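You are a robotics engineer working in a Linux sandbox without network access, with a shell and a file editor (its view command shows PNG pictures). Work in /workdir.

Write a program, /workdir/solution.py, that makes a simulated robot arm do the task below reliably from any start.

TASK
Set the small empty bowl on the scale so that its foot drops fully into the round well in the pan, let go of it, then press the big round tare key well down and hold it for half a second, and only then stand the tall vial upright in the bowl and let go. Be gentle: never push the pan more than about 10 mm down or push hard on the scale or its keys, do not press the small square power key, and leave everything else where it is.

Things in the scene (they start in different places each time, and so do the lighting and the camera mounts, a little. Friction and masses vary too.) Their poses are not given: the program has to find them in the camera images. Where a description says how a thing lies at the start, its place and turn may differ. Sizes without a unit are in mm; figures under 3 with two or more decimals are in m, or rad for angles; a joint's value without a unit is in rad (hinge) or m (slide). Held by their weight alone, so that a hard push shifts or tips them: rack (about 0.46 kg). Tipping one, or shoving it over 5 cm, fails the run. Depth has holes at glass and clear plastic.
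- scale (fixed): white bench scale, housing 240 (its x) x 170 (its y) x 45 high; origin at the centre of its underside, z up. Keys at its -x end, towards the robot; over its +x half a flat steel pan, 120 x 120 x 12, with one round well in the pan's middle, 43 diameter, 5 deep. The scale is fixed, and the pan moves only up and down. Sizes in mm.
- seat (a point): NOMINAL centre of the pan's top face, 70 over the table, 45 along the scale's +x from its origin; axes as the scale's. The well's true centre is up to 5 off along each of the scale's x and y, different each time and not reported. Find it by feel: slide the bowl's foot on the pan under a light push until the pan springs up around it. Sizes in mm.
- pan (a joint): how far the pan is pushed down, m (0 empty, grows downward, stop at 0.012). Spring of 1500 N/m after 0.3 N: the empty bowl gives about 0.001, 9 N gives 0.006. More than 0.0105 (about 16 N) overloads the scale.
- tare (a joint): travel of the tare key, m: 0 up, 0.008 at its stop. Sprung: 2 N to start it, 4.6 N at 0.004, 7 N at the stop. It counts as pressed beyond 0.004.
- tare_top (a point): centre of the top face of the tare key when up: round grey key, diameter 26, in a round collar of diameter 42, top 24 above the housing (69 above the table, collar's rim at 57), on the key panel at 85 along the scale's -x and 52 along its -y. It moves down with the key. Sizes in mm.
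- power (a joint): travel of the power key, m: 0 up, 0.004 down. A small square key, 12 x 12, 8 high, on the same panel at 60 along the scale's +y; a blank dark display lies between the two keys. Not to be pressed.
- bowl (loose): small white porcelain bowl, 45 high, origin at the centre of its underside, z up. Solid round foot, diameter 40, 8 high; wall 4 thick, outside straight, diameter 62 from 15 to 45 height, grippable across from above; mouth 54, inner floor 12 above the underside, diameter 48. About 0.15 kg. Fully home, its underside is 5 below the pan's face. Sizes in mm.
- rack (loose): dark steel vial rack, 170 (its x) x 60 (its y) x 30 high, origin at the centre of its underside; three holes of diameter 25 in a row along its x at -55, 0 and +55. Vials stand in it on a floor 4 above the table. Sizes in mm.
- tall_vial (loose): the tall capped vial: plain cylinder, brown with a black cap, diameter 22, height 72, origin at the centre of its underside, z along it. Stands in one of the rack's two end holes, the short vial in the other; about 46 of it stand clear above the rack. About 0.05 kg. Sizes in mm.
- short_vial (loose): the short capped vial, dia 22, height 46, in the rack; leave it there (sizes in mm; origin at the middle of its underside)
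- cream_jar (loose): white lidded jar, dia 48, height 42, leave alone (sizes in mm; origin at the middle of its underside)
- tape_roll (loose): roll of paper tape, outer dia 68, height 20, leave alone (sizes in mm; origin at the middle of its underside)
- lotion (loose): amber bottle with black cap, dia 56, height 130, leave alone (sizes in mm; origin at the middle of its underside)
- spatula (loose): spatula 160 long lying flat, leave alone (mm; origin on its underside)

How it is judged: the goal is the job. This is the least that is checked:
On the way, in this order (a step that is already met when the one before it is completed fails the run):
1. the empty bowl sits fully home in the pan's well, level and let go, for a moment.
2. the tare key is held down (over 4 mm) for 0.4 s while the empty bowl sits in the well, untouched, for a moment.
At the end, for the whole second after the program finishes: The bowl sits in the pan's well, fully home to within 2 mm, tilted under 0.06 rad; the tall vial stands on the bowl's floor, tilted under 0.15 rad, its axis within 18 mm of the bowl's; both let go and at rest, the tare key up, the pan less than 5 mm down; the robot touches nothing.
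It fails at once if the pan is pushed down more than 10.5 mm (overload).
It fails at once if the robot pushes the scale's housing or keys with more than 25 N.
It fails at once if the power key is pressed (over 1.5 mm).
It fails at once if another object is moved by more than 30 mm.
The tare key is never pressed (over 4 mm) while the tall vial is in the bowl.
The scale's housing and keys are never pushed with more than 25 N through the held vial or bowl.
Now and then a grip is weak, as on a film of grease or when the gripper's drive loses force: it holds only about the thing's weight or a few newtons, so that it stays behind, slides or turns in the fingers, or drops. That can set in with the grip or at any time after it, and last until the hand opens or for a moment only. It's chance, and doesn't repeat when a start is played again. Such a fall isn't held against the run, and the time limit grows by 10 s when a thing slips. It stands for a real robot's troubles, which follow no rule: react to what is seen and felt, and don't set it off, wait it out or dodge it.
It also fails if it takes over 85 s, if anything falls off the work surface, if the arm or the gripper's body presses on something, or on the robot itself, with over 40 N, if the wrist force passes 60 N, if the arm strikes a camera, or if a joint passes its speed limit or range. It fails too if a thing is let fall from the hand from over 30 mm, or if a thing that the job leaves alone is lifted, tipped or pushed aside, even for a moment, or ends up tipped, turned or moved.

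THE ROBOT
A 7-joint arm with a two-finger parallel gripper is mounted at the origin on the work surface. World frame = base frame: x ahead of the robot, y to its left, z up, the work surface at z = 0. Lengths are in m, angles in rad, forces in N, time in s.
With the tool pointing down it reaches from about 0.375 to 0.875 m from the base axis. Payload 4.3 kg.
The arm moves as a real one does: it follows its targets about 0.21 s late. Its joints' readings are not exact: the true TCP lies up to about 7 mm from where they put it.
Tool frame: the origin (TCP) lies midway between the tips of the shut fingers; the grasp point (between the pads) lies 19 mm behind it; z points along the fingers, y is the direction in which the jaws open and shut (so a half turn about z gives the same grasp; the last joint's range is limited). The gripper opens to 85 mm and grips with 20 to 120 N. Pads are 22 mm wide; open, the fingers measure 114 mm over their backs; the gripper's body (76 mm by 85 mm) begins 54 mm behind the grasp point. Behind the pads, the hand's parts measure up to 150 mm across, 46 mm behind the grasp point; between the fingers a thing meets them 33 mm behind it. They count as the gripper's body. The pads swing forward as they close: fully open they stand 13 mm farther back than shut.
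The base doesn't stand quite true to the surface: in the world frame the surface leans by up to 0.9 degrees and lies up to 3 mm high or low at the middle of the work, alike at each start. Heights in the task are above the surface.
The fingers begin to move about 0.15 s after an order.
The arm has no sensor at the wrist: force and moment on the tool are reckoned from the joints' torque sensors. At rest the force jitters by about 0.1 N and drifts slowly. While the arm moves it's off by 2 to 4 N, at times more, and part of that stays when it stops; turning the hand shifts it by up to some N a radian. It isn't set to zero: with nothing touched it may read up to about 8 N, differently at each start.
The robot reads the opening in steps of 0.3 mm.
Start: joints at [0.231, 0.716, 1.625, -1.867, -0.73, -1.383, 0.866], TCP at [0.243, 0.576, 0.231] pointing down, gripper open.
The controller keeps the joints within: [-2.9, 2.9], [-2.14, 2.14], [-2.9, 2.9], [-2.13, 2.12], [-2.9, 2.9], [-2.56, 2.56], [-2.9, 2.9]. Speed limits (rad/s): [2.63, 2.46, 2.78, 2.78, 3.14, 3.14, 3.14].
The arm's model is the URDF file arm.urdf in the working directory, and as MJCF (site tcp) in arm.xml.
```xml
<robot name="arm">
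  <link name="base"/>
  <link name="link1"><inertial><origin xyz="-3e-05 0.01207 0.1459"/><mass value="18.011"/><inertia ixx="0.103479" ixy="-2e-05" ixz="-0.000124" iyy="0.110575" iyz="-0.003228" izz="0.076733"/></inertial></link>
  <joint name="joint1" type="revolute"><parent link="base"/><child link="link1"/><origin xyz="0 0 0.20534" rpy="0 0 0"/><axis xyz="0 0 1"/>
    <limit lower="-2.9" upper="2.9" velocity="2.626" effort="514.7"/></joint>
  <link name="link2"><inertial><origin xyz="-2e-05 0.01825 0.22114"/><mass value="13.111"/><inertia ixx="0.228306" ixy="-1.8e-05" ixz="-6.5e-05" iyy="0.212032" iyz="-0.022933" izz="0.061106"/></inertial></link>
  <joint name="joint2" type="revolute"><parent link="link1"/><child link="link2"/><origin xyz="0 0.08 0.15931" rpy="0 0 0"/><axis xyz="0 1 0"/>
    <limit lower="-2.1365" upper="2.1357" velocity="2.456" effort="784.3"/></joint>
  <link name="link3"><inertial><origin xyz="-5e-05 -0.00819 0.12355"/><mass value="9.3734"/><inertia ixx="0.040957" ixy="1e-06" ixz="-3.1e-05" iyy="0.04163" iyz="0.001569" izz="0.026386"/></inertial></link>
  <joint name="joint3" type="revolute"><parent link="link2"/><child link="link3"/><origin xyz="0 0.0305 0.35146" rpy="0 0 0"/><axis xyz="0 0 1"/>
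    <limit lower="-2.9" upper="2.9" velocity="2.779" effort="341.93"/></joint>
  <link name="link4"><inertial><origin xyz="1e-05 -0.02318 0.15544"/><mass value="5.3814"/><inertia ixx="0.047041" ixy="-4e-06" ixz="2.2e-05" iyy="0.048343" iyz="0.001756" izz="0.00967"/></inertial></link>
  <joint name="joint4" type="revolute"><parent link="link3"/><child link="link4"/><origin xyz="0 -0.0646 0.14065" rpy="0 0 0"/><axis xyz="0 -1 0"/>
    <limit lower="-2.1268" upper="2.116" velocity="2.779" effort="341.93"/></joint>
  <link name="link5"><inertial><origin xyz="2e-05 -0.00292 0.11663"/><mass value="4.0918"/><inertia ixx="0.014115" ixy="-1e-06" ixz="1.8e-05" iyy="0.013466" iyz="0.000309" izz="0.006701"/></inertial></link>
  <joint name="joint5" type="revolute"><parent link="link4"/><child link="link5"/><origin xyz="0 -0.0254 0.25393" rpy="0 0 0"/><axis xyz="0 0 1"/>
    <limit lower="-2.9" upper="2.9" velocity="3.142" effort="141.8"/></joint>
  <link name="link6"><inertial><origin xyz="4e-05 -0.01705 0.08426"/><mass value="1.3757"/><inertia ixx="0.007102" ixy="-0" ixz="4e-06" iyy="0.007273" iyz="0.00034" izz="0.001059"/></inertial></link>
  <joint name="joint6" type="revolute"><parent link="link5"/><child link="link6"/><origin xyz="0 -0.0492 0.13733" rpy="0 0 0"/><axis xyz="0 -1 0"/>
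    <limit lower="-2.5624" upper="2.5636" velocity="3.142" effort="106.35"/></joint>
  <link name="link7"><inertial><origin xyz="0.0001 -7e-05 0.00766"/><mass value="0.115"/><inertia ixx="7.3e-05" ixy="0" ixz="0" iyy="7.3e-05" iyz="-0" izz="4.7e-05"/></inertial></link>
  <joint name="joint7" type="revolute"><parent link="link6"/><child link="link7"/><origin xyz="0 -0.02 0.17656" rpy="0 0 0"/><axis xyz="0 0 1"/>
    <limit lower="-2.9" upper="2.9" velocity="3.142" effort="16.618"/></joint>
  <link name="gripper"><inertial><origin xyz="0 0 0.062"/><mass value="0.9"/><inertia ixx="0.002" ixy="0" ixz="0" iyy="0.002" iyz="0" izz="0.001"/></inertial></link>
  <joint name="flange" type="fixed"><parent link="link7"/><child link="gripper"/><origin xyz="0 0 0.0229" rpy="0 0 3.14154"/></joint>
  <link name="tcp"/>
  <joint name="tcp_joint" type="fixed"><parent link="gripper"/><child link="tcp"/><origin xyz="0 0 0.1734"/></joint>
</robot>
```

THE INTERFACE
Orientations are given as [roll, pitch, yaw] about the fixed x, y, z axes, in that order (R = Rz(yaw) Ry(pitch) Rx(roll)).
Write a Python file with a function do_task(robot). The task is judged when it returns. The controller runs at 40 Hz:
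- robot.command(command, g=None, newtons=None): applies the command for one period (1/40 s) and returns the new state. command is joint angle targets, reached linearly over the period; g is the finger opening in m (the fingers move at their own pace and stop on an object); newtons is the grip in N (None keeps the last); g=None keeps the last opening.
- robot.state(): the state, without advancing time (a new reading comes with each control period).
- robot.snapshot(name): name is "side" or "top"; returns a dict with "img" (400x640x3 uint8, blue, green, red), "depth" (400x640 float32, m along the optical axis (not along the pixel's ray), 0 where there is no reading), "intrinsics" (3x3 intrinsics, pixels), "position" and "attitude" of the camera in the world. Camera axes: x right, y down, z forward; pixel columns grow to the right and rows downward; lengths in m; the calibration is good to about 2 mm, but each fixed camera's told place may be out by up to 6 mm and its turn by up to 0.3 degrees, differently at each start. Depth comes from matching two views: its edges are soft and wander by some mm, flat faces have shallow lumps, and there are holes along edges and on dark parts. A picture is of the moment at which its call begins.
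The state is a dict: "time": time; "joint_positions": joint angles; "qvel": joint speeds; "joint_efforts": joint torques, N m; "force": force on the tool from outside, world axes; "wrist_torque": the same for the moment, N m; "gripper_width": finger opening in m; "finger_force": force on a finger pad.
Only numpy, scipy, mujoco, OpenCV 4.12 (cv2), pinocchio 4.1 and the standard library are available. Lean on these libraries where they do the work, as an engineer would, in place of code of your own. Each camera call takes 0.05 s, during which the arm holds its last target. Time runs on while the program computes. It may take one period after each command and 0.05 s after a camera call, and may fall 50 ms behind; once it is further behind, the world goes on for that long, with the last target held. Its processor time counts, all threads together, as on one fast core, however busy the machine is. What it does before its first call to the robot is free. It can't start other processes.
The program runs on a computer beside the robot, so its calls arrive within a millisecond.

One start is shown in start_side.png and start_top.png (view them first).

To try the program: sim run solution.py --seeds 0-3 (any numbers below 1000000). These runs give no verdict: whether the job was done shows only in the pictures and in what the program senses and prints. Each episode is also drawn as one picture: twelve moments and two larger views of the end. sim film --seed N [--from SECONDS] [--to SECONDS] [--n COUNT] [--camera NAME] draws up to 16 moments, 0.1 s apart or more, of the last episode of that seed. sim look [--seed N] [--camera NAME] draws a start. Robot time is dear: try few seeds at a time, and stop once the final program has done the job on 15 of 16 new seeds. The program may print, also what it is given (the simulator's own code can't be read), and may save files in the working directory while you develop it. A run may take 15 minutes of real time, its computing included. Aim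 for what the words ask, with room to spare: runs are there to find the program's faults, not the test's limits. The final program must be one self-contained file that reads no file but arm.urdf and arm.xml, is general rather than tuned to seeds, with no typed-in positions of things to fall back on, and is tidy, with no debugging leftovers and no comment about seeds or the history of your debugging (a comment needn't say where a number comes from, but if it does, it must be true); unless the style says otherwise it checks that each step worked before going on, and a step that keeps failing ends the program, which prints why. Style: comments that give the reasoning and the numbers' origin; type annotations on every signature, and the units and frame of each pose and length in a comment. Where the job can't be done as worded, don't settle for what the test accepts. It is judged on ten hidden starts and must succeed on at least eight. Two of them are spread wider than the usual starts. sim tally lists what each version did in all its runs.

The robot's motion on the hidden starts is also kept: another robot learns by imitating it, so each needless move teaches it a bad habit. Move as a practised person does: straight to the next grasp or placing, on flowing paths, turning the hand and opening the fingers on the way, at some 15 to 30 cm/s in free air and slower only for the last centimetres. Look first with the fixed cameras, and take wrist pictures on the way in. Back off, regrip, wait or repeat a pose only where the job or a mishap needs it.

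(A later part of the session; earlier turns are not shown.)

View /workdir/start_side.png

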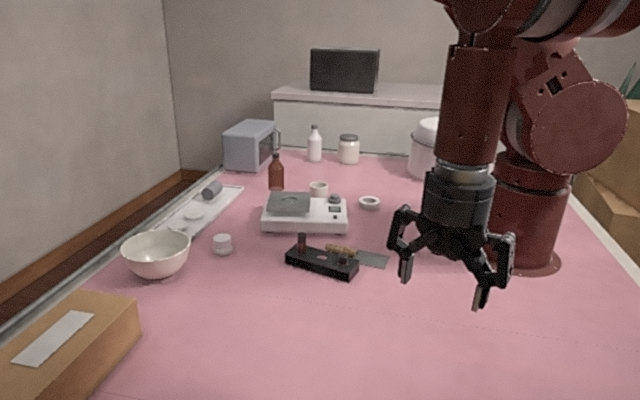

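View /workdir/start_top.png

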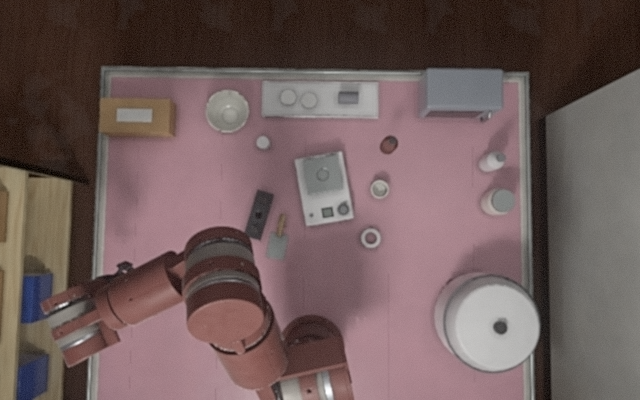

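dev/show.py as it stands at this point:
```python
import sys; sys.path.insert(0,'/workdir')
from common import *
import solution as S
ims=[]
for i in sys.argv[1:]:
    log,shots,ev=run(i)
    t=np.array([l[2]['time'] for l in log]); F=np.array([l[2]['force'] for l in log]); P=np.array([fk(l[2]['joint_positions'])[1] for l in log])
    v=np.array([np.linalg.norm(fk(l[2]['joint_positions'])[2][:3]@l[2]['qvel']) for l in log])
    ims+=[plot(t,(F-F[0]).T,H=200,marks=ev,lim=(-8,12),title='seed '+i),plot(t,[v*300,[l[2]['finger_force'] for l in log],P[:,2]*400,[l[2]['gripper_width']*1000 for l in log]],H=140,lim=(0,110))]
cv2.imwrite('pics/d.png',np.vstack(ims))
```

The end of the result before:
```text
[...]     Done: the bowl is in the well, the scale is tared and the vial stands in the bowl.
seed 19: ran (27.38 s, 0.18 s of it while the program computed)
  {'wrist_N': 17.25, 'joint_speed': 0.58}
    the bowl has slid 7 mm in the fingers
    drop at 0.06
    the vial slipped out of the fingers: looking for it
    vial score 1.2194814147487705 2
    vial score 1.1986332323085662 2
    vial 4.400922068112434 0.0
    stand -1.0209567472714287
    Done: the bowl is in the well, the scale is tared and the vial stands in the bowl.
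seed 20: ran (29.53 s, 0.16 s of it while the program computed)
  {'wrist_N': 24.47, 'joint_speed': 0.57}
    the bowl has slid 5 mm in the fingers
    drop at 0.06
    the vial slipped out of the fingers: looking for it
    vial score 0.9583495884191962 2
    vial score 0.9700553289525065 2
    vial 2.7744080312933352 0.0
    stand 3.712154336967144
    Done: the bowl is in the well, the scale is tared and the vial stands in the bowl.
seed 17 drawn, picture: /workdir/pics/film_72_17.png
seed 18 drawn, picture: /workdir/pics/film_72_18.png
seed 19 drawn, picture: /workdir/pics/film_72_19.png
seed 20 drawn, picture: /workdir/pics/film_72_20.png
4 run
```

```bash
cd /workdir; cat /tmp/out.txt | grep -E "^seed.*ran|felt|seen -|seen [0-9]|level|key|slid"; python dev/show.py 17 18 19 20
```

View /workdir/pics/d.png

View /workdir/pics/film_72_17.png

View /workdir/pics/film_72_18.png

```text
seed 17: ran (40.4 s, 0.17 s of it while the program computed)
    seen -0.7205615112023805
    felt 0.27156768446622015
    seen -0.0763810557483785
    felt 2.4450946273574803
    level -5.000000000000088
    level -4.999999999991345
    key 0.7672234041688486 6.329931135468786 [ 2.63318545 -0.48611745  4.86480708]
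seed 18: ran (29.86 s, 0.18 s of it while the program computed)
    seen -6.129617391075169
    felt -3.8396585820103386
    level -5.551793779136754
    level -5.6827644828735115
    key 0.6062472000987057 6.276017505066067 [ 2.76317004 -0.29606995  6.13881384]
seed 19: ran (27.38 s, 0.18 s of it while the program computed)
    the bowl has slid 7 mm in the fingers
    seen -6.32181256583772
    felt -6.910334776445925
    level -4.721967841461922
    level -4.786602358331018
    key 1.3267923767738832 6.31981081647448 [2.33442545 2.23579925 5.75249765]
seed 20: ran (29.53 s, 0.16 s of it while the program computed)
    the bowl has slid 5 mm in the fingers
    seen -6.406831983070877
    felt -8.289195958111396
    level -6.3139774802672965
    level -6.241062112604611
    key 0.8703450323211265 6.286178710617444 [2.90887865 1.19791769 5.24422534]
```

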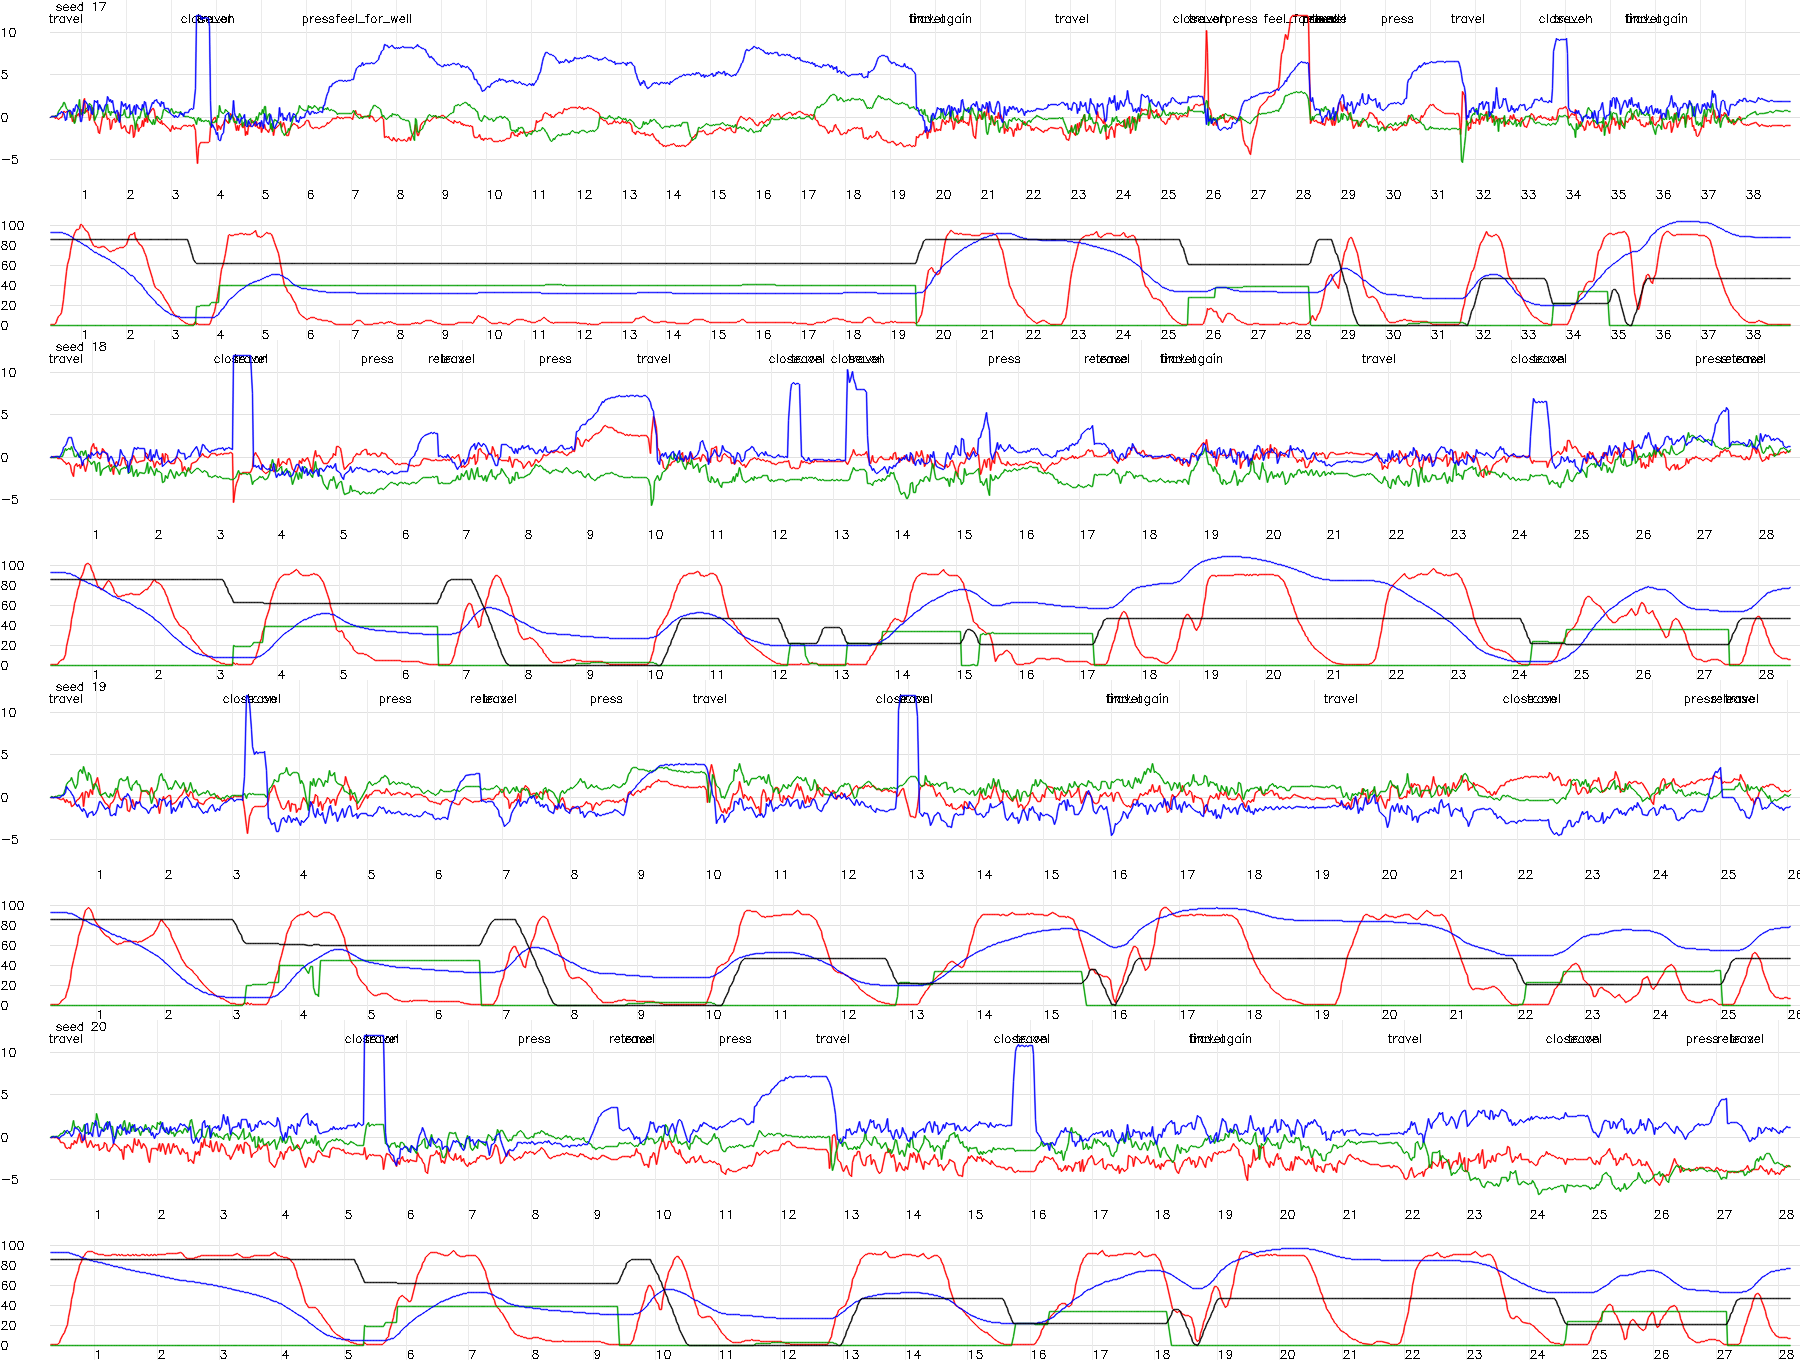

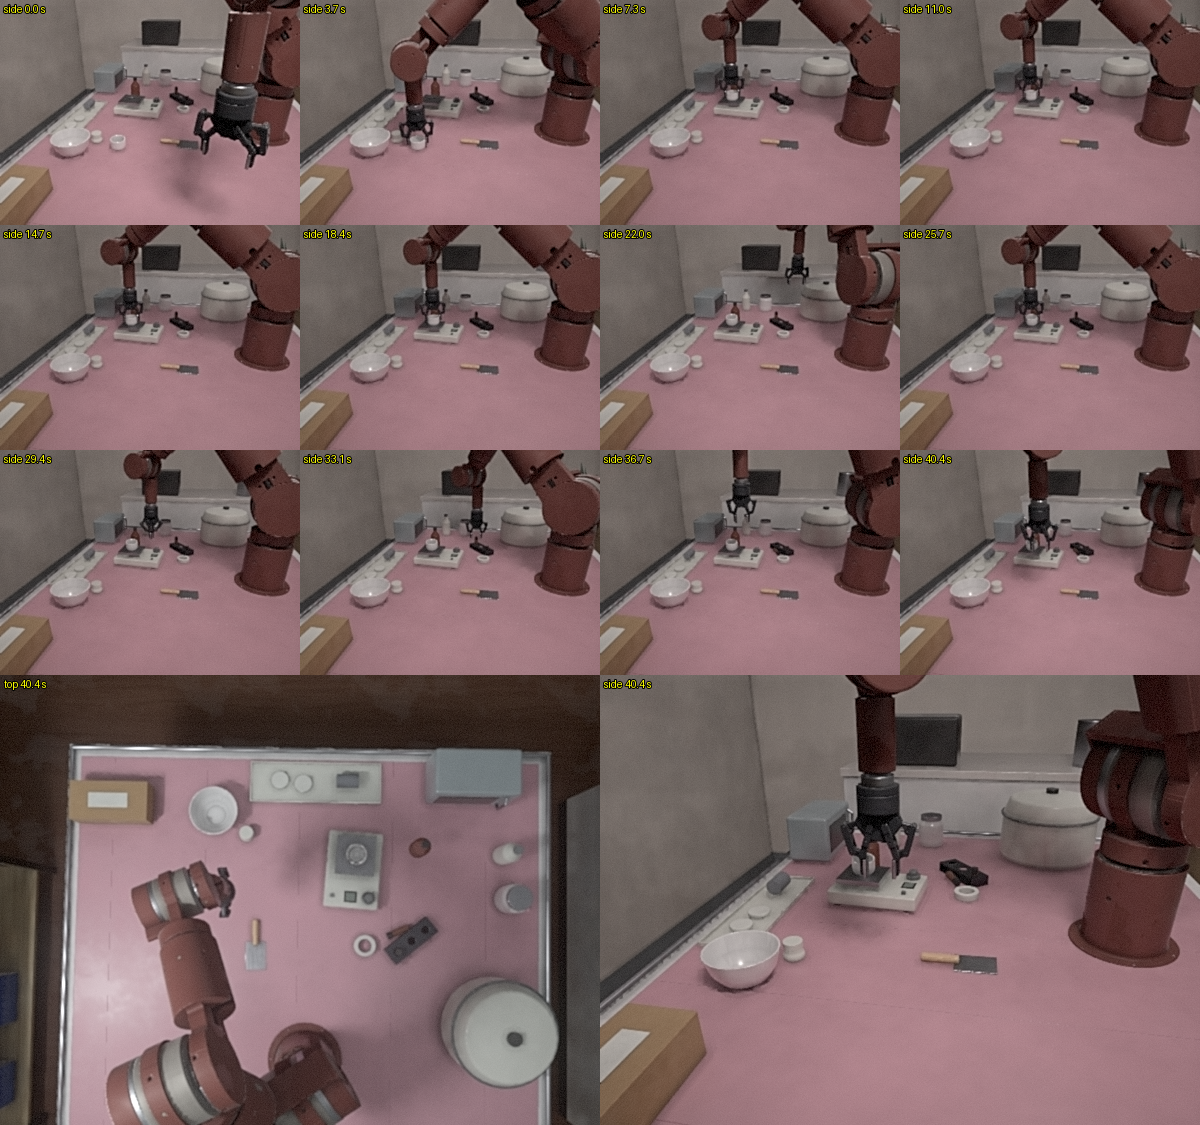

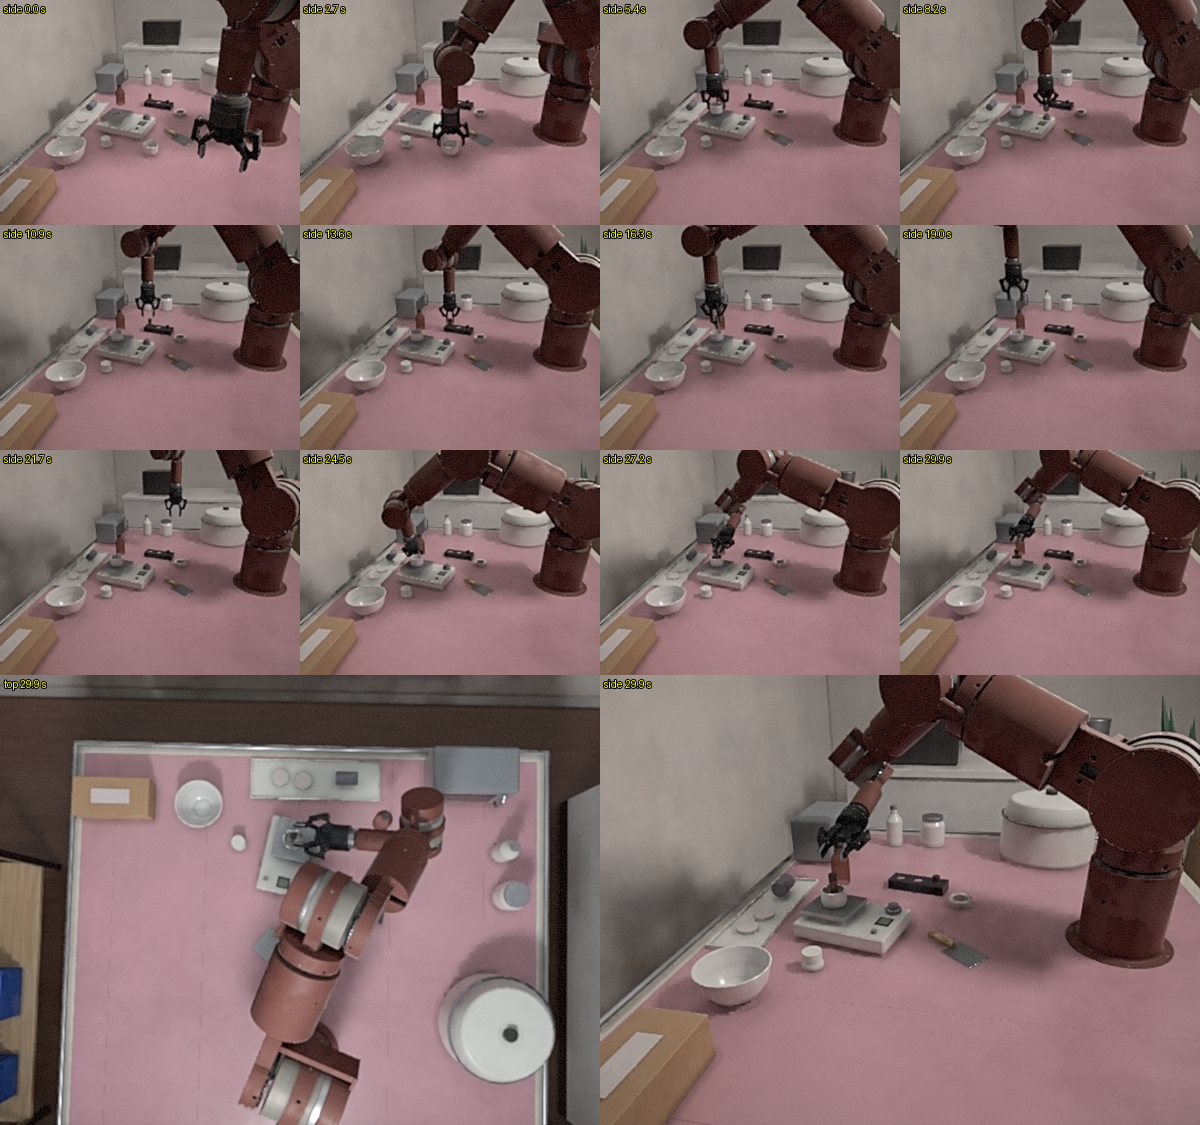

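```bash
cd /workdir && wc -l solution.py && sed -n 1,520p solution.py
```

```bash
cd /workdir && sed -n 520,980p solution.py
```

```bash
cd /workdir && sed -n 980,1500p solution.py
```

```text
1512 solution.py
"""Seat the bowl in the scale's well, press the tare key, stand the tall vial in the bowl.

The cameras and the arm are each out by more than the well's 1.5 mm of play, so one Kalman
filter (World) estimates their errors together with the poses of the things.  It is fed by
matching known outlines to the pictures: the things' at the start, the hand's on every way in.
The last millimetres onto the pan, the key and the bowl's floor are felt.

Lengths are in m, angles in rad, forces in N, times in s, picture coordinates in pixels.
Unless a comment names another frame, poses and points are in the TABLE frame: the robot's
base frame tipped and raised so that z = 0 is the work surface.
"""
from __future__ import annotations

from typing import Any, Callable, Iterable, NamedTuple, Sequence

import cv2
import mujoco
import numpy as np
from scipy.spatial import KDTree
from scipy.spatial.transform import Rotation

cv2.setNumThreads(1)

Array = np.ndarray
Pose = tuple[Array, Array]  # rotation matrix and position (m)
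PoseOf = Callable[[Array], Pose]  # a pose as a function of the filter's state vector

UP = np.array([0.0, 0.0, 1.0])
PERIOD = 1 / 40


class Failure(Exception):
    """The job cannot go on."""


class Mishap(Exception):
    """A step went wrong in a way that another try may mend."""


def turn(vector: Sequence[float] | Array) -> Array:
    """Rotation matrix of a rotation vector (rad)."""
    return cv2.Rodrigues(np.asarray(vector, float))[0]


def turn_vector(rotation: Array) -> Array:
    """Rotation vector (rad) of a rotation matrix."""
    return Rotation.from_matrix(rotation).as_rotvec()


def swing(source: Array, target: Array) -> Array:
    """The least rotation that takes one direction into another."""
    axis = np.cross(source, target)
    sine = np.linalg.norm(axis)
    return turn(axis * np.arctan2(sine, source @ target) / (sine + 1e-12))


def ring(radius: float, z: float, count: int = 24) -> Array:
    """Points on a level circle about the z axis (m)."""
    angle = np.arange(count) * 2 * np.pi / count
    return np.c_[radius * np.cos(angle), radius * np.sin(angle), np.full(count, z)]


def lattice(xs: Sequence[float], ys: Sequence[float], zs: Sequence[float]) -> Array:
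    """Every combination of the coordinates, one point a row."""
    return np.stack(np.meshgrid(xs, ys, zs, indexing="ij"), -1).reshape(-1, 3).astype(float)


def cells(points: Array, size: float) -> Array:
    """The nodes (x, y in m) of a square grid that have one of the points nearest to them."""
    return np.unique(np.rint(points[:, :2] / size) @ [1, 1j]).view(float).reshape(-1, 2) * size


# ---------------------------------------------------------------------------------------------
# Shapes, as corners of convex bodies, each in its thing's own frame (m); sizes from the task.

SEAT = np.array([0.045, 0.0, 0.070])  # nominal middle of the pan's face, scale frame
KEY_TOP = np.array([-0.085, -0.052, 0.069])  # scale frame
WELL_DEPTH = 0.005
BOWL_FLOOR = 0.012
VIAL_HEIGHT = 0.072
RACK_HOLES = (-0.055, 0.055)  # the end holes, along the rack's x
RACK_FLOOR = 0.004

HOUSING = lattice([-0.12, 0.12], [-0.085, 0.085], [0.008, 0.044])
DISPLAY = lattice([-0.103, -0.067], [-0.017, 0.023], [0.046])  # measured in top pictures
COLLAR = np.vstack([ring(0.021, 0.045), ring(0.021, 0.057), ring(0.013, 0.069)]) + KEY_TOP * [1, 1, 0]
PAN = lattice([-0.06, 0.06], [-0.06, 0.06], [0.0])  # about the well's mouth: it is the pan's middle
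WELL_SHADE = ring(0.0195, -0.003, 48)  # the dark line seen just inside the well's wall
# The bowl without its foot, which is lost in shadow or in the well.
BOWL = np.vstack([ring(0.027, 0.0075), ring(0.031, 0.015), ring(0.031, 0.0445)])
RACK = lattice([-0.085, 0.085], [-0.03, 0.03], [0.0, 0.03])
VIAL = np.vstack([ring(0.011, 0.0), ring(0.011, VIAL_HEIGHT)])


def finger_shapes(width: float) -> tuple[Array, Array]:
    """Outer link and fingertip of the finger on the +y side at this opening (tool frame, m).

    The finger hangs on a 57 mm parallelogram link, which gives the stated 13 mm of forward
    swing.  The other sizes were fitted to side pictures of the hand and to the felt key.
    """
    pivot = np.array([0.0306, -0.110])
    across = 0.0376 - (0.085 - width) / 2
    link = np.array([across, np.sqrt(0.0571**2 - across**2)])
    angle = np.arctan2(link[1], link[0]) - np.arctan2(0.043, 0.0376)
    knuckle = pivot + turn([0, 0, angle])[:2, :2] @ [0.0316, -0.0018]
    heel = pivot + link + [0.0013, 0.003]
    disc = ring(1.0, 0.0, 12)[:, :2]
    section = np.vstack([knuckle + 0.0062 * disc, heel + 0.0046 * disc])
    outer = np.vstack([np.c_[np.full(len(section), x), section] for x in (-0.0126, 0.0126)])
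    tip = np.vstack([
        lattice([-0.0058, 0.0058], width / 2 + np.array([0.006, 0.0143]), [heel[1] + 0.016]),
        lattice([-0.0058, 0.0058], width / 2 + np.array([0.006, 0.0132]), [heel[1] + 0.045])])
    return outer, tip


# ---------------------------------------------------------------------------------------------
# Pictures

class View:
    """One camera picture, with the colour planes that the edge detectors read."""

    def __init__(self, name: str, shot: dict[str, Any], table_colour: Array | None = None) -> None:
        self.name = name
        self.depth = shot["depth"]
        self.focal = float(shot["intrinsics"][0][0])
        self.centre = np.asarray(shot["intrinsics"], float)[:2, 2]
        # The camera's pose as told, in the base frame.
        self.rotation = Rotation.from_euler("xyz", shot["attitude"]).as_matrix()
        self.position = np.asarray(shot["position"], float)
        self.image = shot["img"].astype(np.float32)
        self.grey = cv2.cvtColor(self.image, cv2.COLOR_BGR2GRAY)
        if table_colour is not None:
            self.learn_table(table_colour)

    def learn_table(self, colour: Array) -> None:
        """Express the picture relative to the table's colour (blue, green, red)."""
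        self.table_colour = colour
        self.level = float(colour @ [0.114, 0.587, 0.299])
        # Blur mixes light, not grey values: with the gamma undone, edges lie where they belong.
        self.light = cv2.pow(self.grey / self.level, 2.2)
        hue = colour - colour.mean()
        self.tint = cv2.transform(self.image, (hue / (hue @ colour))[None].astype(np.float32))
        # 1 on the table whether lit or shaded, 0 on white, grey and black, about 2 on brown.
        shade = (cv2.GaussianBlur(self.grey, (0, 0), 0.7) + 10) / (self.level + 10)
        self.tableness = cv2.GaussianBlur(self.tint, (0, 0), 0.7) / shade

    def vial_colours(self) -> tuple[Array, Array]:
        """How brown and how black each pixel is, 0 to 1.  Brown is measured square to both grey
        and the table's colour, so that neither shadows nor glints count."""
        across = np.cross(self.table_colour, [1.0, 1.0, 1.0])
        across *= np.sign(across @ [0.0, 1.0, 2.0]) / np.linalg.norm(across)  # towards orange
        grey = cv2.GaussianBlur(self.grey, (0, 0), 0.7)
        orange = cv2.GaussianBlur(cv2.transform(self.image, across[None].astype(np.float32)), (0, 0), 0.7) / (grey + 10)
        brown = np.clip((orange - 0.03) / 0.06, 0, 1)
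        black = np.clip((0.75 - grey / self.level) / 0.25, 0, 1) * np.clip(1.5 - self.tableness, 0.4, 1)
        return brown, black * (1 - brown)


def pick(image: Array, pixels: Array) -> Array:
    """The image's values at the nearest pixels."""
    u = np.clip(np.rint(pixels[..., 0]).astype(np.intp), 0, image.shape[1] - 1)
    v = np.clip(np.rint(pixels[..., 1]).astype(np.intp), 0, image.shape[0] - 1)
    return image[v, u]


def profile(image: Array, pixels: Array, normals: Array, steps: Array) -> Array:
    """The image along each outline point's normal, averaged a little along the outline."""
    line = pixels[:, None] + normals[:, None] * steps[:, None]
    along = (normals[:, ::-1] * [0.6, -0.6])[:, None]
    return sum(cv2.remap(image, (line + side).astype(np.float32), None, cv2.INTER_CUBIC,
                         borderMode=cv2.BORDER_REPLICATE) for side in (along, -along)) / 2


# Edge detectors give a response for each outline point and each step along its outward
# normal, scaled so that more than 1 stands clear of the picture's noise.

def table_edge(view: View, pixels: Array, normals: Array, steps: Array) -> Array:
    """Colourless thing against the table; shadows do not fool it."""
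    rise = profile(view.tint, pixels, normals, steps + 1) - profile(view.tint, pixels, normals, steps - 1)
    beyond = profile(view.tableness, pixels, normals, steps + 2.5)
    return rise / 0.18 * (beyond > 0.65) * (beyond < 1.4)


def dark_edge(view: View, pixels: Array, normals: Array, steps: Array) -> Array:
    """Dark thing against anything lighter."""
    outer, inner = (profile(view.light, pixels, normals, steps + s) for s in (0.5, -0.5))
    return (outer - inner) / 0.04


def any_edge(view: View, pixels: Array, normals: Array, steps: Array) -> Array:
    """A change of light or colour either way: steel and porcelain may be the lighter or the darker."""
    outer, inner = (profile(view.light, pixels, normals, steps + s) for s in (0.5, -0.5))
    tint = profile(view.tint, pixels, normals, steps + 1) - profile(view.tint, pixels, normals, steps - 1)
    return np.hypot((outer - inner) / 0.08, tint / 0.22)


def dark_line(view: View, pixels: Array, normals: Array, steps: Array) -> Array:
    """Thin dark line, except next to a glint, which would shift it."""
    inner, middle, outer = (profile(view.grey, pixels, normals, steps + s) for s in (-1.5, 0, 1.5))
    return ((inner + outer) / 2 - middle) / 2 * (outer.max(1) < np.median(middle) + 18)[:, None]


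class Part(NamedTuple):
    """A convex body whose outline is looked for, and which stretch of it to use."""

    corners: Array  # the thing's frame, m
    detector: Callable[[View, Array, Array, Array], Array]
    above: float = -np.inf  # only points higher than this in the thing's frame, m
    facing: Array | None = None  # only where the outline faces this way, the thing's frame


RIM = Part(BOWL, table_edge, above=0.025)  # from the side, the bowl's wall fades into the table's colour
CAP = Part(VIAL, dark_edge, above=0.045)  # the stretch of the vial that shows over rack or bowl


# ---------------------------------------------------------------------------------------------
# The estimate of everything

class Kinematics:
    """The arm's model."""

    def __init__(self) -> None:
        self.model = mujoco.MjModel.from_xml_path("arm.xml")
        self.data = mujoco.MjData(self.model)

    def pose(self, q: Array) -> Pose:
        """The TCP in the base frame."""
        self.data.qpos[:] = q
        mujoco.mj_kinematics(self.model, self.data)
        return self.data.site_xmat[0].reshape(3, 3).copy(), self.data.site_xpos[0].copy()

    def jacobian(self) -> Array:
        """The TCP's 6 x 7 Jacobian in the base frame, at the joints last given to pose()."""
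        jacobian = np.zeros((6, 7))
        mujoco.mj_comPos(self.model, self.data)
        mujoco.mj_jacSite(self.model, self.data, jacobian[:3], jacobian[3:], 0)
        return jacobian


# The filter's unknowns with their standard deviations, about half the bounds the task states.
CAMERA_DOUBT = [0.0035] * 3 + [0.002] * 3 + [0.004]  # place (m), turn (rad), depth scale
STANDING_DOUBT = [0.02, 0.02, 1e-4, 1e-4, 1e-4, 0.1]  # a thing roughly found on a level support
UNKNOWNS = {
    "top": CAMERA_DOUBT,
    "side": CAMERA_DOUBT,
    "surface": [0.002, 0.011, 0.011],  # height (m) at WORK_MIDDLE, slopes along x and y
    "joints": [0.002] * 7,  # offsets of the joint readings, rad
    "tool": [0.0007] * 3,  # what those do not explain of the TCP's error, tool frame, m
    "delay": [0.005],  # of the joint readings behind a picture, s
    "well": [0.003, 0.003, 1e-4],  # the well's mouth from SEAT, scale frame, m
    "scale": STANDING_DOUBT,  # each thing: position (m) and a small turn (rad)
    "rack": STANDING_DOUBT,
    "bowl": STANDING_DOUBT,
    "vial": STANDING_DOUBT,
}
WORK_MIDDLE = np.array([0.55, 0.0, 0.0])  # where the surface's height is reckoned, base frame


class World:
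    """Extended Kalman filter over UNKNOWNS.  A held thing's pose is kept in the tool frame."""

    def __init__(self, kinematics: Kinematics) -> None:
        self.kinematics = kinematics
        ends = np.cumsum([len(doubt) for doubt in UNKNOWNS.values()])
        self.at = {name: slice(end - len(UNKNOWNS[name]), end) for name, end in zip(UNKNOWNS, ends)}
        self.x = np.zeros(ends[-1])
        self.cov = np.diag(np.concatenate(list(UNKNOWNS.values())) ** 2)
        self.attitude: dict[str, Array] = {}  # each thing's rotation before its small turn
        self.held: str | None = None
        self.hand_seen = False
        self.reading: dict[str, Any] = {}  # the robot's state that hand() refers to

    # Poses as functions of a state vector x.

    def surface(self, x: Array) -> Pose:
        """The table frame in the base frame."""
        height, slope_x, slope_y = x[self.at["surface"]]
        rotation = turn([slope_y, -slope_x, 0.0])
        return rotation, WORK_MIDDLE + height * UP - rotation @ WORK_MIDDLE

    def camera(self, view: View, x: Array) -> Pose:
        """The camera's true pose."""
        error = x[self.at[view.name]]
        rotation, origin = self.surface(x)
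        return rotation.T @ turn(error[3:6]) @ view.rotation, (view.position + error[:3] - origin) @ rotation

    def tool(self, q: Array, x: Array) -> Pose:
        """The TCP's true pose when the joints read q."""
        r, p = self.kinematics.pose(q + x[self.at["joints"]])
        rotation, origin = self.surface(x)
        return rotation.T @ r, (p + r @ x[self.at["tool"]] - origin) @ rotation

    def hand(self, x: Array) -> Pose:
        """The TCP's true pose at the moment of self.reading."""
        return self.tool(self.reading["joint_positions"] + self.reading["qvel"] * x[self.at["delay"]], x)

    def own(self, name: str, x: Array) -> Pose:
        """A thing's pose as it is kept: in the tool frame if it is held."""
        values = x[self.at[name]]
        return turn(values[3:]) @ self.attitude[name], values[:3]

    def pose(self, name: str, x: Array) -> Pose:
        """The pose of a thing, the "hand" or the "well" (its mouth)."""
        if name == "hand":
            return self.hand(x)
        if name == "well":
            rotation, origin = self.own("scale", x)
            return rotation, origin + rotation @ (SEAT + x[self.at["well"]])
        r, p = self.own(name, x)
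        if name != self.held:
            return r, p
        rotation, origin = self.hand(x)
        return rotation @ r, origin + rotation @ p

    def where(self, name: str) -> Array:
        """The best estimate of a position."""
        return self.pose(name, self.x)[1].copy()

    # Filter steps.

    def linearise(self, function: Callable[[Array], Array]) -> tuple[Array, Array]:
        """A function's value and Jacobian at the present estimate."""
        value = function(self.x)
        nudged = [function(self.x + nudge) for nudge in np.eye(len(self.x)) * 1e-5]
        return value, (np.array(nudged) - value).T / 1e-5

    def loosen(self, name: str, doubt: Sequence[float] | Array) -> None:
        """Allow for an unknown change with these standard deviations."""
        self.cov[self.at[name], self.at[name]] += np.diag(np.square(doubt))

    def put(self, name: str, pose_of: PoseOf, doubt: Sequence[float] = STANDING_DOUBT) -> None:
        """Give a thing a new pose, keeping its ties to the unknowns that it is made from."""
        attitude = pose_of(self.x)[0]

        def values(x: Array) -> Array:
            rotation, position = pose_of(x)
            small = rotation @ attitude.T
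            return np.r_[position, small[2, 1], small[0, 2], small[1, 0]]

        value, jacobian = self.linearise(values)
        change = np.eye(len(self.x))
        change[self.at[name]] = jacobian
        self.x[self.at[name]], self.attitude[name] = value, attitude
        self.cov = change @ self.cov @ change.T
        self.loosen(name, doubt)

    def attempt(self, view: View, name: str, doubt: Sequence[float], parts: Sequence[Part],
                reach: float, need: float) -> bool:
        """Look for a thing that may have moved by the doubt; change nothing unless it is found."""
        kept = self.cov.copy()
        self.loosen(name, doubt)
        found = self.align(view, name, parts, reach, need)
        if not found:
            self.cov = kept
        return found > 0

    def observe(self, misfit: Callable[[Array], Array], noise: float) -> None:
        """Learn that a function of the state is zero, to within the noise."""
        value, jacobian = self.linearise(misfit)
        spread = jacobian @ self.cov @ jacobian.T + np.eye(len(value)) * noise**2
        gain = np.linalg.solve(spread, jacobian @ self.cov).T
        self.x = self.x - gain @ value
        self.cov = self.cov - gain @ spread @ gain.T

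    def grasp(self, name: str) -> None:
        """The thing now moves with the hand; the jaws have drawn it onto their middle plane."""
        def in_hand(x: Array) -> Pose:
            (r, p), (rotation, origin) = self.own(name, x), self.hand(x)
            r = rotation.T @ r
            return swing(r[:, 2], r[:, 2] * [1, 0, 1]) @ r, (p - origin) @ rotation * [1, 0, 1]

        self.put(name, in_hand, [0.0004] * 3 + [0.005] * 3)
        self.held = name

    def let_go(self) -> None:
        """The held thing stays where it is."""
        name = self.held
        if name is not None:
            self.put(name, lambda x: self.pose(name, x), [0.0005] * 3 + [0.005] * 3)
            self.held = None

    # Pictures.

    def project(self, view: View, pose: Pose, points: Array) -> tuple[Array, Array]:
        """Pixels and depths (m) of points given in the frame of the pose."""
        rotation, origin = self.camera(view, self.x)
        local = points @ (pose[0].T @ rotation) + (pose[1] - origin) @ rotation
        return local[..., :2] / local[..., 2:] * view.focal + view.centre, local[..., 2]

    def cloud(self, view: View) -> Array:
        """The point seen at each pixel; at the camera itself where there is no depth."""
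        depth = view.depth * (1 + self.x[self.at[view.name]][6])
        v, u = np.indices(depth.shape)
        rays = np.dstack([(u - view.centre[0]) / view.focal, (v - view.centre[1]) / view.focal, np.ones_like(depth)])
        rotation, origin = self.camera(view, self.x)
        return (rays * depth[..., None]) @ rotation.T + origin

    def outline(self, view: View, pose: Pose, part: Part) -> tuple[Array, Array]:
        """Points (the thing's frame) 1.5 pixels apart on a part's outline, and outward normals."""
        pixels = self.project(view, pose, part.corners)[0]
        first = cv2.convexHull(pixels.astype(np.float32), returnPoints=False)[:, 0]
        second = np.roll(first, -1)
        sides = pixels[second] - pixels[first]
        lengths = np.linalg.norm(sides, axis=1)
        ends = np.cumsum(lengths)
        along = np.arange(0.75, ends[-1], 1.5)
        i = np.searchsorted(ends, along)
        back = ((ends[i] - along) / lengths[i])[:, None]
        points = part.corners[first[i]] * back + part.corners[second[i]] * (1 - back)
        normals = np.c_[sides[i, 1], -sides[i, 0]] / lengths[i, None]
        keep = points[:, 2] > part.above
        if part.facing is not None:
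            way = np.diff(self.project(view, pose, np.array([0 * UP, 0.01 * part.facing]))[0], axis=0)[0]
            keep &= normals @ way > 0.4 * np.linalg.norm(way)
        return points[keep], normals[keep]

    def align(self, view: View, name: str, parts: Sequence[Part], reach: float, need: float = 0.3) -> float:
        """Match a thing's outline within reach (pixels) and learn from it.

        Returns the share of the outline that was found; if that is under need, 0, and nothing is learnt.
        """
        pose = self.pose(name, self.x)
        steps = np.arange(-np.ceil(reach) - 1.5, np.ceil(reach) + 1.6, 0.5)
        outlines = [(part, *self.outline(view, pose, part)) for part in parts]
        outlines = [outline for outline in outlines if len(outline[1])]
        if not outlines:
            return 0.0
        points, normals = (np.vstack([outline[i] for outline in outlines]) for i in (1, 2))
        response = np.vstack([part.detector(view, self.project(view, pose, p)[0], n, steps) for part, p, n in outlines])
        rows = np.arange(len(points))

        # First the shift of the whole outline that gathers most edge, so that no point
        # settles on a neighbour's edge.
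        shifts = lattice(steps, steps, [0.0])[:, :2]
        shifts = shifts[np.linalg.norm(shifts, axis=1) <= reach]
        columns = np.rint((shifts @ normals.T - steps[0]) * 2).astype(int)
        offsets = normals @ shifts[np.sqrt(np.maximum(response, 0))[rows, columns].sum(1).argmax()]

        # The edges tell of the thing's six motions relative to the camera.  Three more terms
        # soak up the errors that all points share: two of shift and one of swelling by blur.
        start = self.camera(view, self.x)[0].T @ pose[0]

        def motion(x: Array) -> Array:
            (r, p), (rotation, origin) = self.pose(name, x), self.camera(view, x)
            small = start.T @ rotation.T @ r
            return np.r_[start.T @ rotation.T @ (p - origin), small[2, 1], small[0, 2], small[1, 0]]

        jacobian = self.linearise(motion)[1]
        pixels = self.project(view, pose, points)[0]
        moved = [self.project(view, pose, points + e[:3] + np.cross(e[3:], points))[0] for e in np.eye(6) * 1e-5]
        basis = np.c_[((np.array(moved) - pixels) * normals).sum(2).T / 1e-5, normals, np.ones(len(points))]
        prior = np.diag(np.square([0.0] * 6 + [0.12, 0.12, 0.3]))
        prior[:6, :6] = jacobian @ self.cov @ jacobian.T
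        for window in (2.0, 1.5, 1.2):
            i = np.where(abs(steps - offsets[:, None]) <= window, response, -np.inf).argmax(1).clip(1, len(steps) - 2)
            before, peak, after = response[rows, i - 1], response[rows, i], response[rows, i + 1]
            is_edge = (peak >= before) & (peak >= after) & (peak > 1)
            found = steps[i] + is_edge * 0.25 * (before - after) / np.minimum(before - 2 * peak + after, -1e-6)
            for _ in range(3):
                # Half a pixel of noise a point; stray edges are weighted down.
                weights = is_edge / (1 + (2 * (found - offsets) / window) ** 2) ** 2 / 0.5**2
                information, pull = basis.T @ (basis * weights[:, None]), basis.T @ (weights * found)
                inverse = np.linalg.inv(np.eye(9) + information @ prior)
                offsets = basis @ prior @ inverse @ pull
        share = np.mean(is_edge & (abs(found - offsets) < 0.7))
        if share < need:
            return 0.0
        lever = self.cov @ jacobian.T
        self.x = self.x + lever @ (inverse @ pull)[:6]
        self.cov = self.cov - lever @ (inverse @ information)[:6, :6] @ lever.T
        self.cov = (self.cov + self.cov.T) / 2
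        return float(share)

    def align_hand(self, view: View) -> None:
        """Learn the arm's error from the dark outer edges of the fingers."""
        outer, tip = finger_shapes(self.reading["gripper_width"])
        parts = []
        for side in (1.0, -1.0):
            parts.append(Part(outer * [1, side, 1], dark_edge, facing=np.array([0, side, 0.2])))
            parts.append(Part(tip * [1, side, 1], dark_edge, facing=np.array([0, side, 0.7])))
        # Until it has been seen once, the hand may be as many pixels out as arm and camera together.
        self.hand_seen |= self.align(view, "hand", parts, 3 if self.hand_seen else 14, need=0.5) > 0


# ---------------------------------------------------------------------------------------------
# Finding the things

def in_reach(points: Array) -> Array:
    """Which points lie in front of the robot where the arm could get at them."""
    radius = np.hypot(points[..., 0], points[..., 1])
    return (points[..., 0] > 0.2) & (radius > 0.33) & (radius < 0.9) & (abs(points[..., 1]) < 0.6)


def standing(x: float, y: float, yaw: float = 0.0, z: float = 0.0) -> PoseOf:
    """A fixed upright pose."""
    return lambda _: (turn([0, 0, yaw]), np.array([x, y, z]))


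def fit_surface(world: World, view: View) -> None:
    """Learn the table's plane and colour from a view."""
    points = world.cloud(view)[::4, ::4]
    near = in_reach(points) & (abs(points[..., 2]) < 0.03)
    points, colours = points[near], view.image[::4, ::4][near]
    terms = np.c_[np.ones(len(points)), points[:, :2]]
    flat = np.ones(len(points), bool)
    for _ in range(4):
        plane = np.linalg.lstsq(terms[flat], points[flat, 2], rcond=None)[0]
        misfit = points[:, 2] - terms @ plane
        flat = abs(misfit) < 2.3 * misfit[flat].std()
    view.learn_table(np.median(colours[flat], axis=0))
    # Four far-apart points of the plane stand for it, each good to about a millimetre.
    spots = lattice([0.35, 0.7], [-0.3, 0.3], [0.0])
    spots[:, 2] = plane[0] + spots[:, :2] @ plane[1:]
    rotation, origin = world.camera(view, world.x)
    local = (spots - origin) @ rotation / (1 + world.x[world.at[view.name]][6])

    def heights(x: Array) -> Array:
        r, p = world.camera(view, x)
        return (1 + x[world.at[view.name]][6]) * local @ r[2] + p[2]
```

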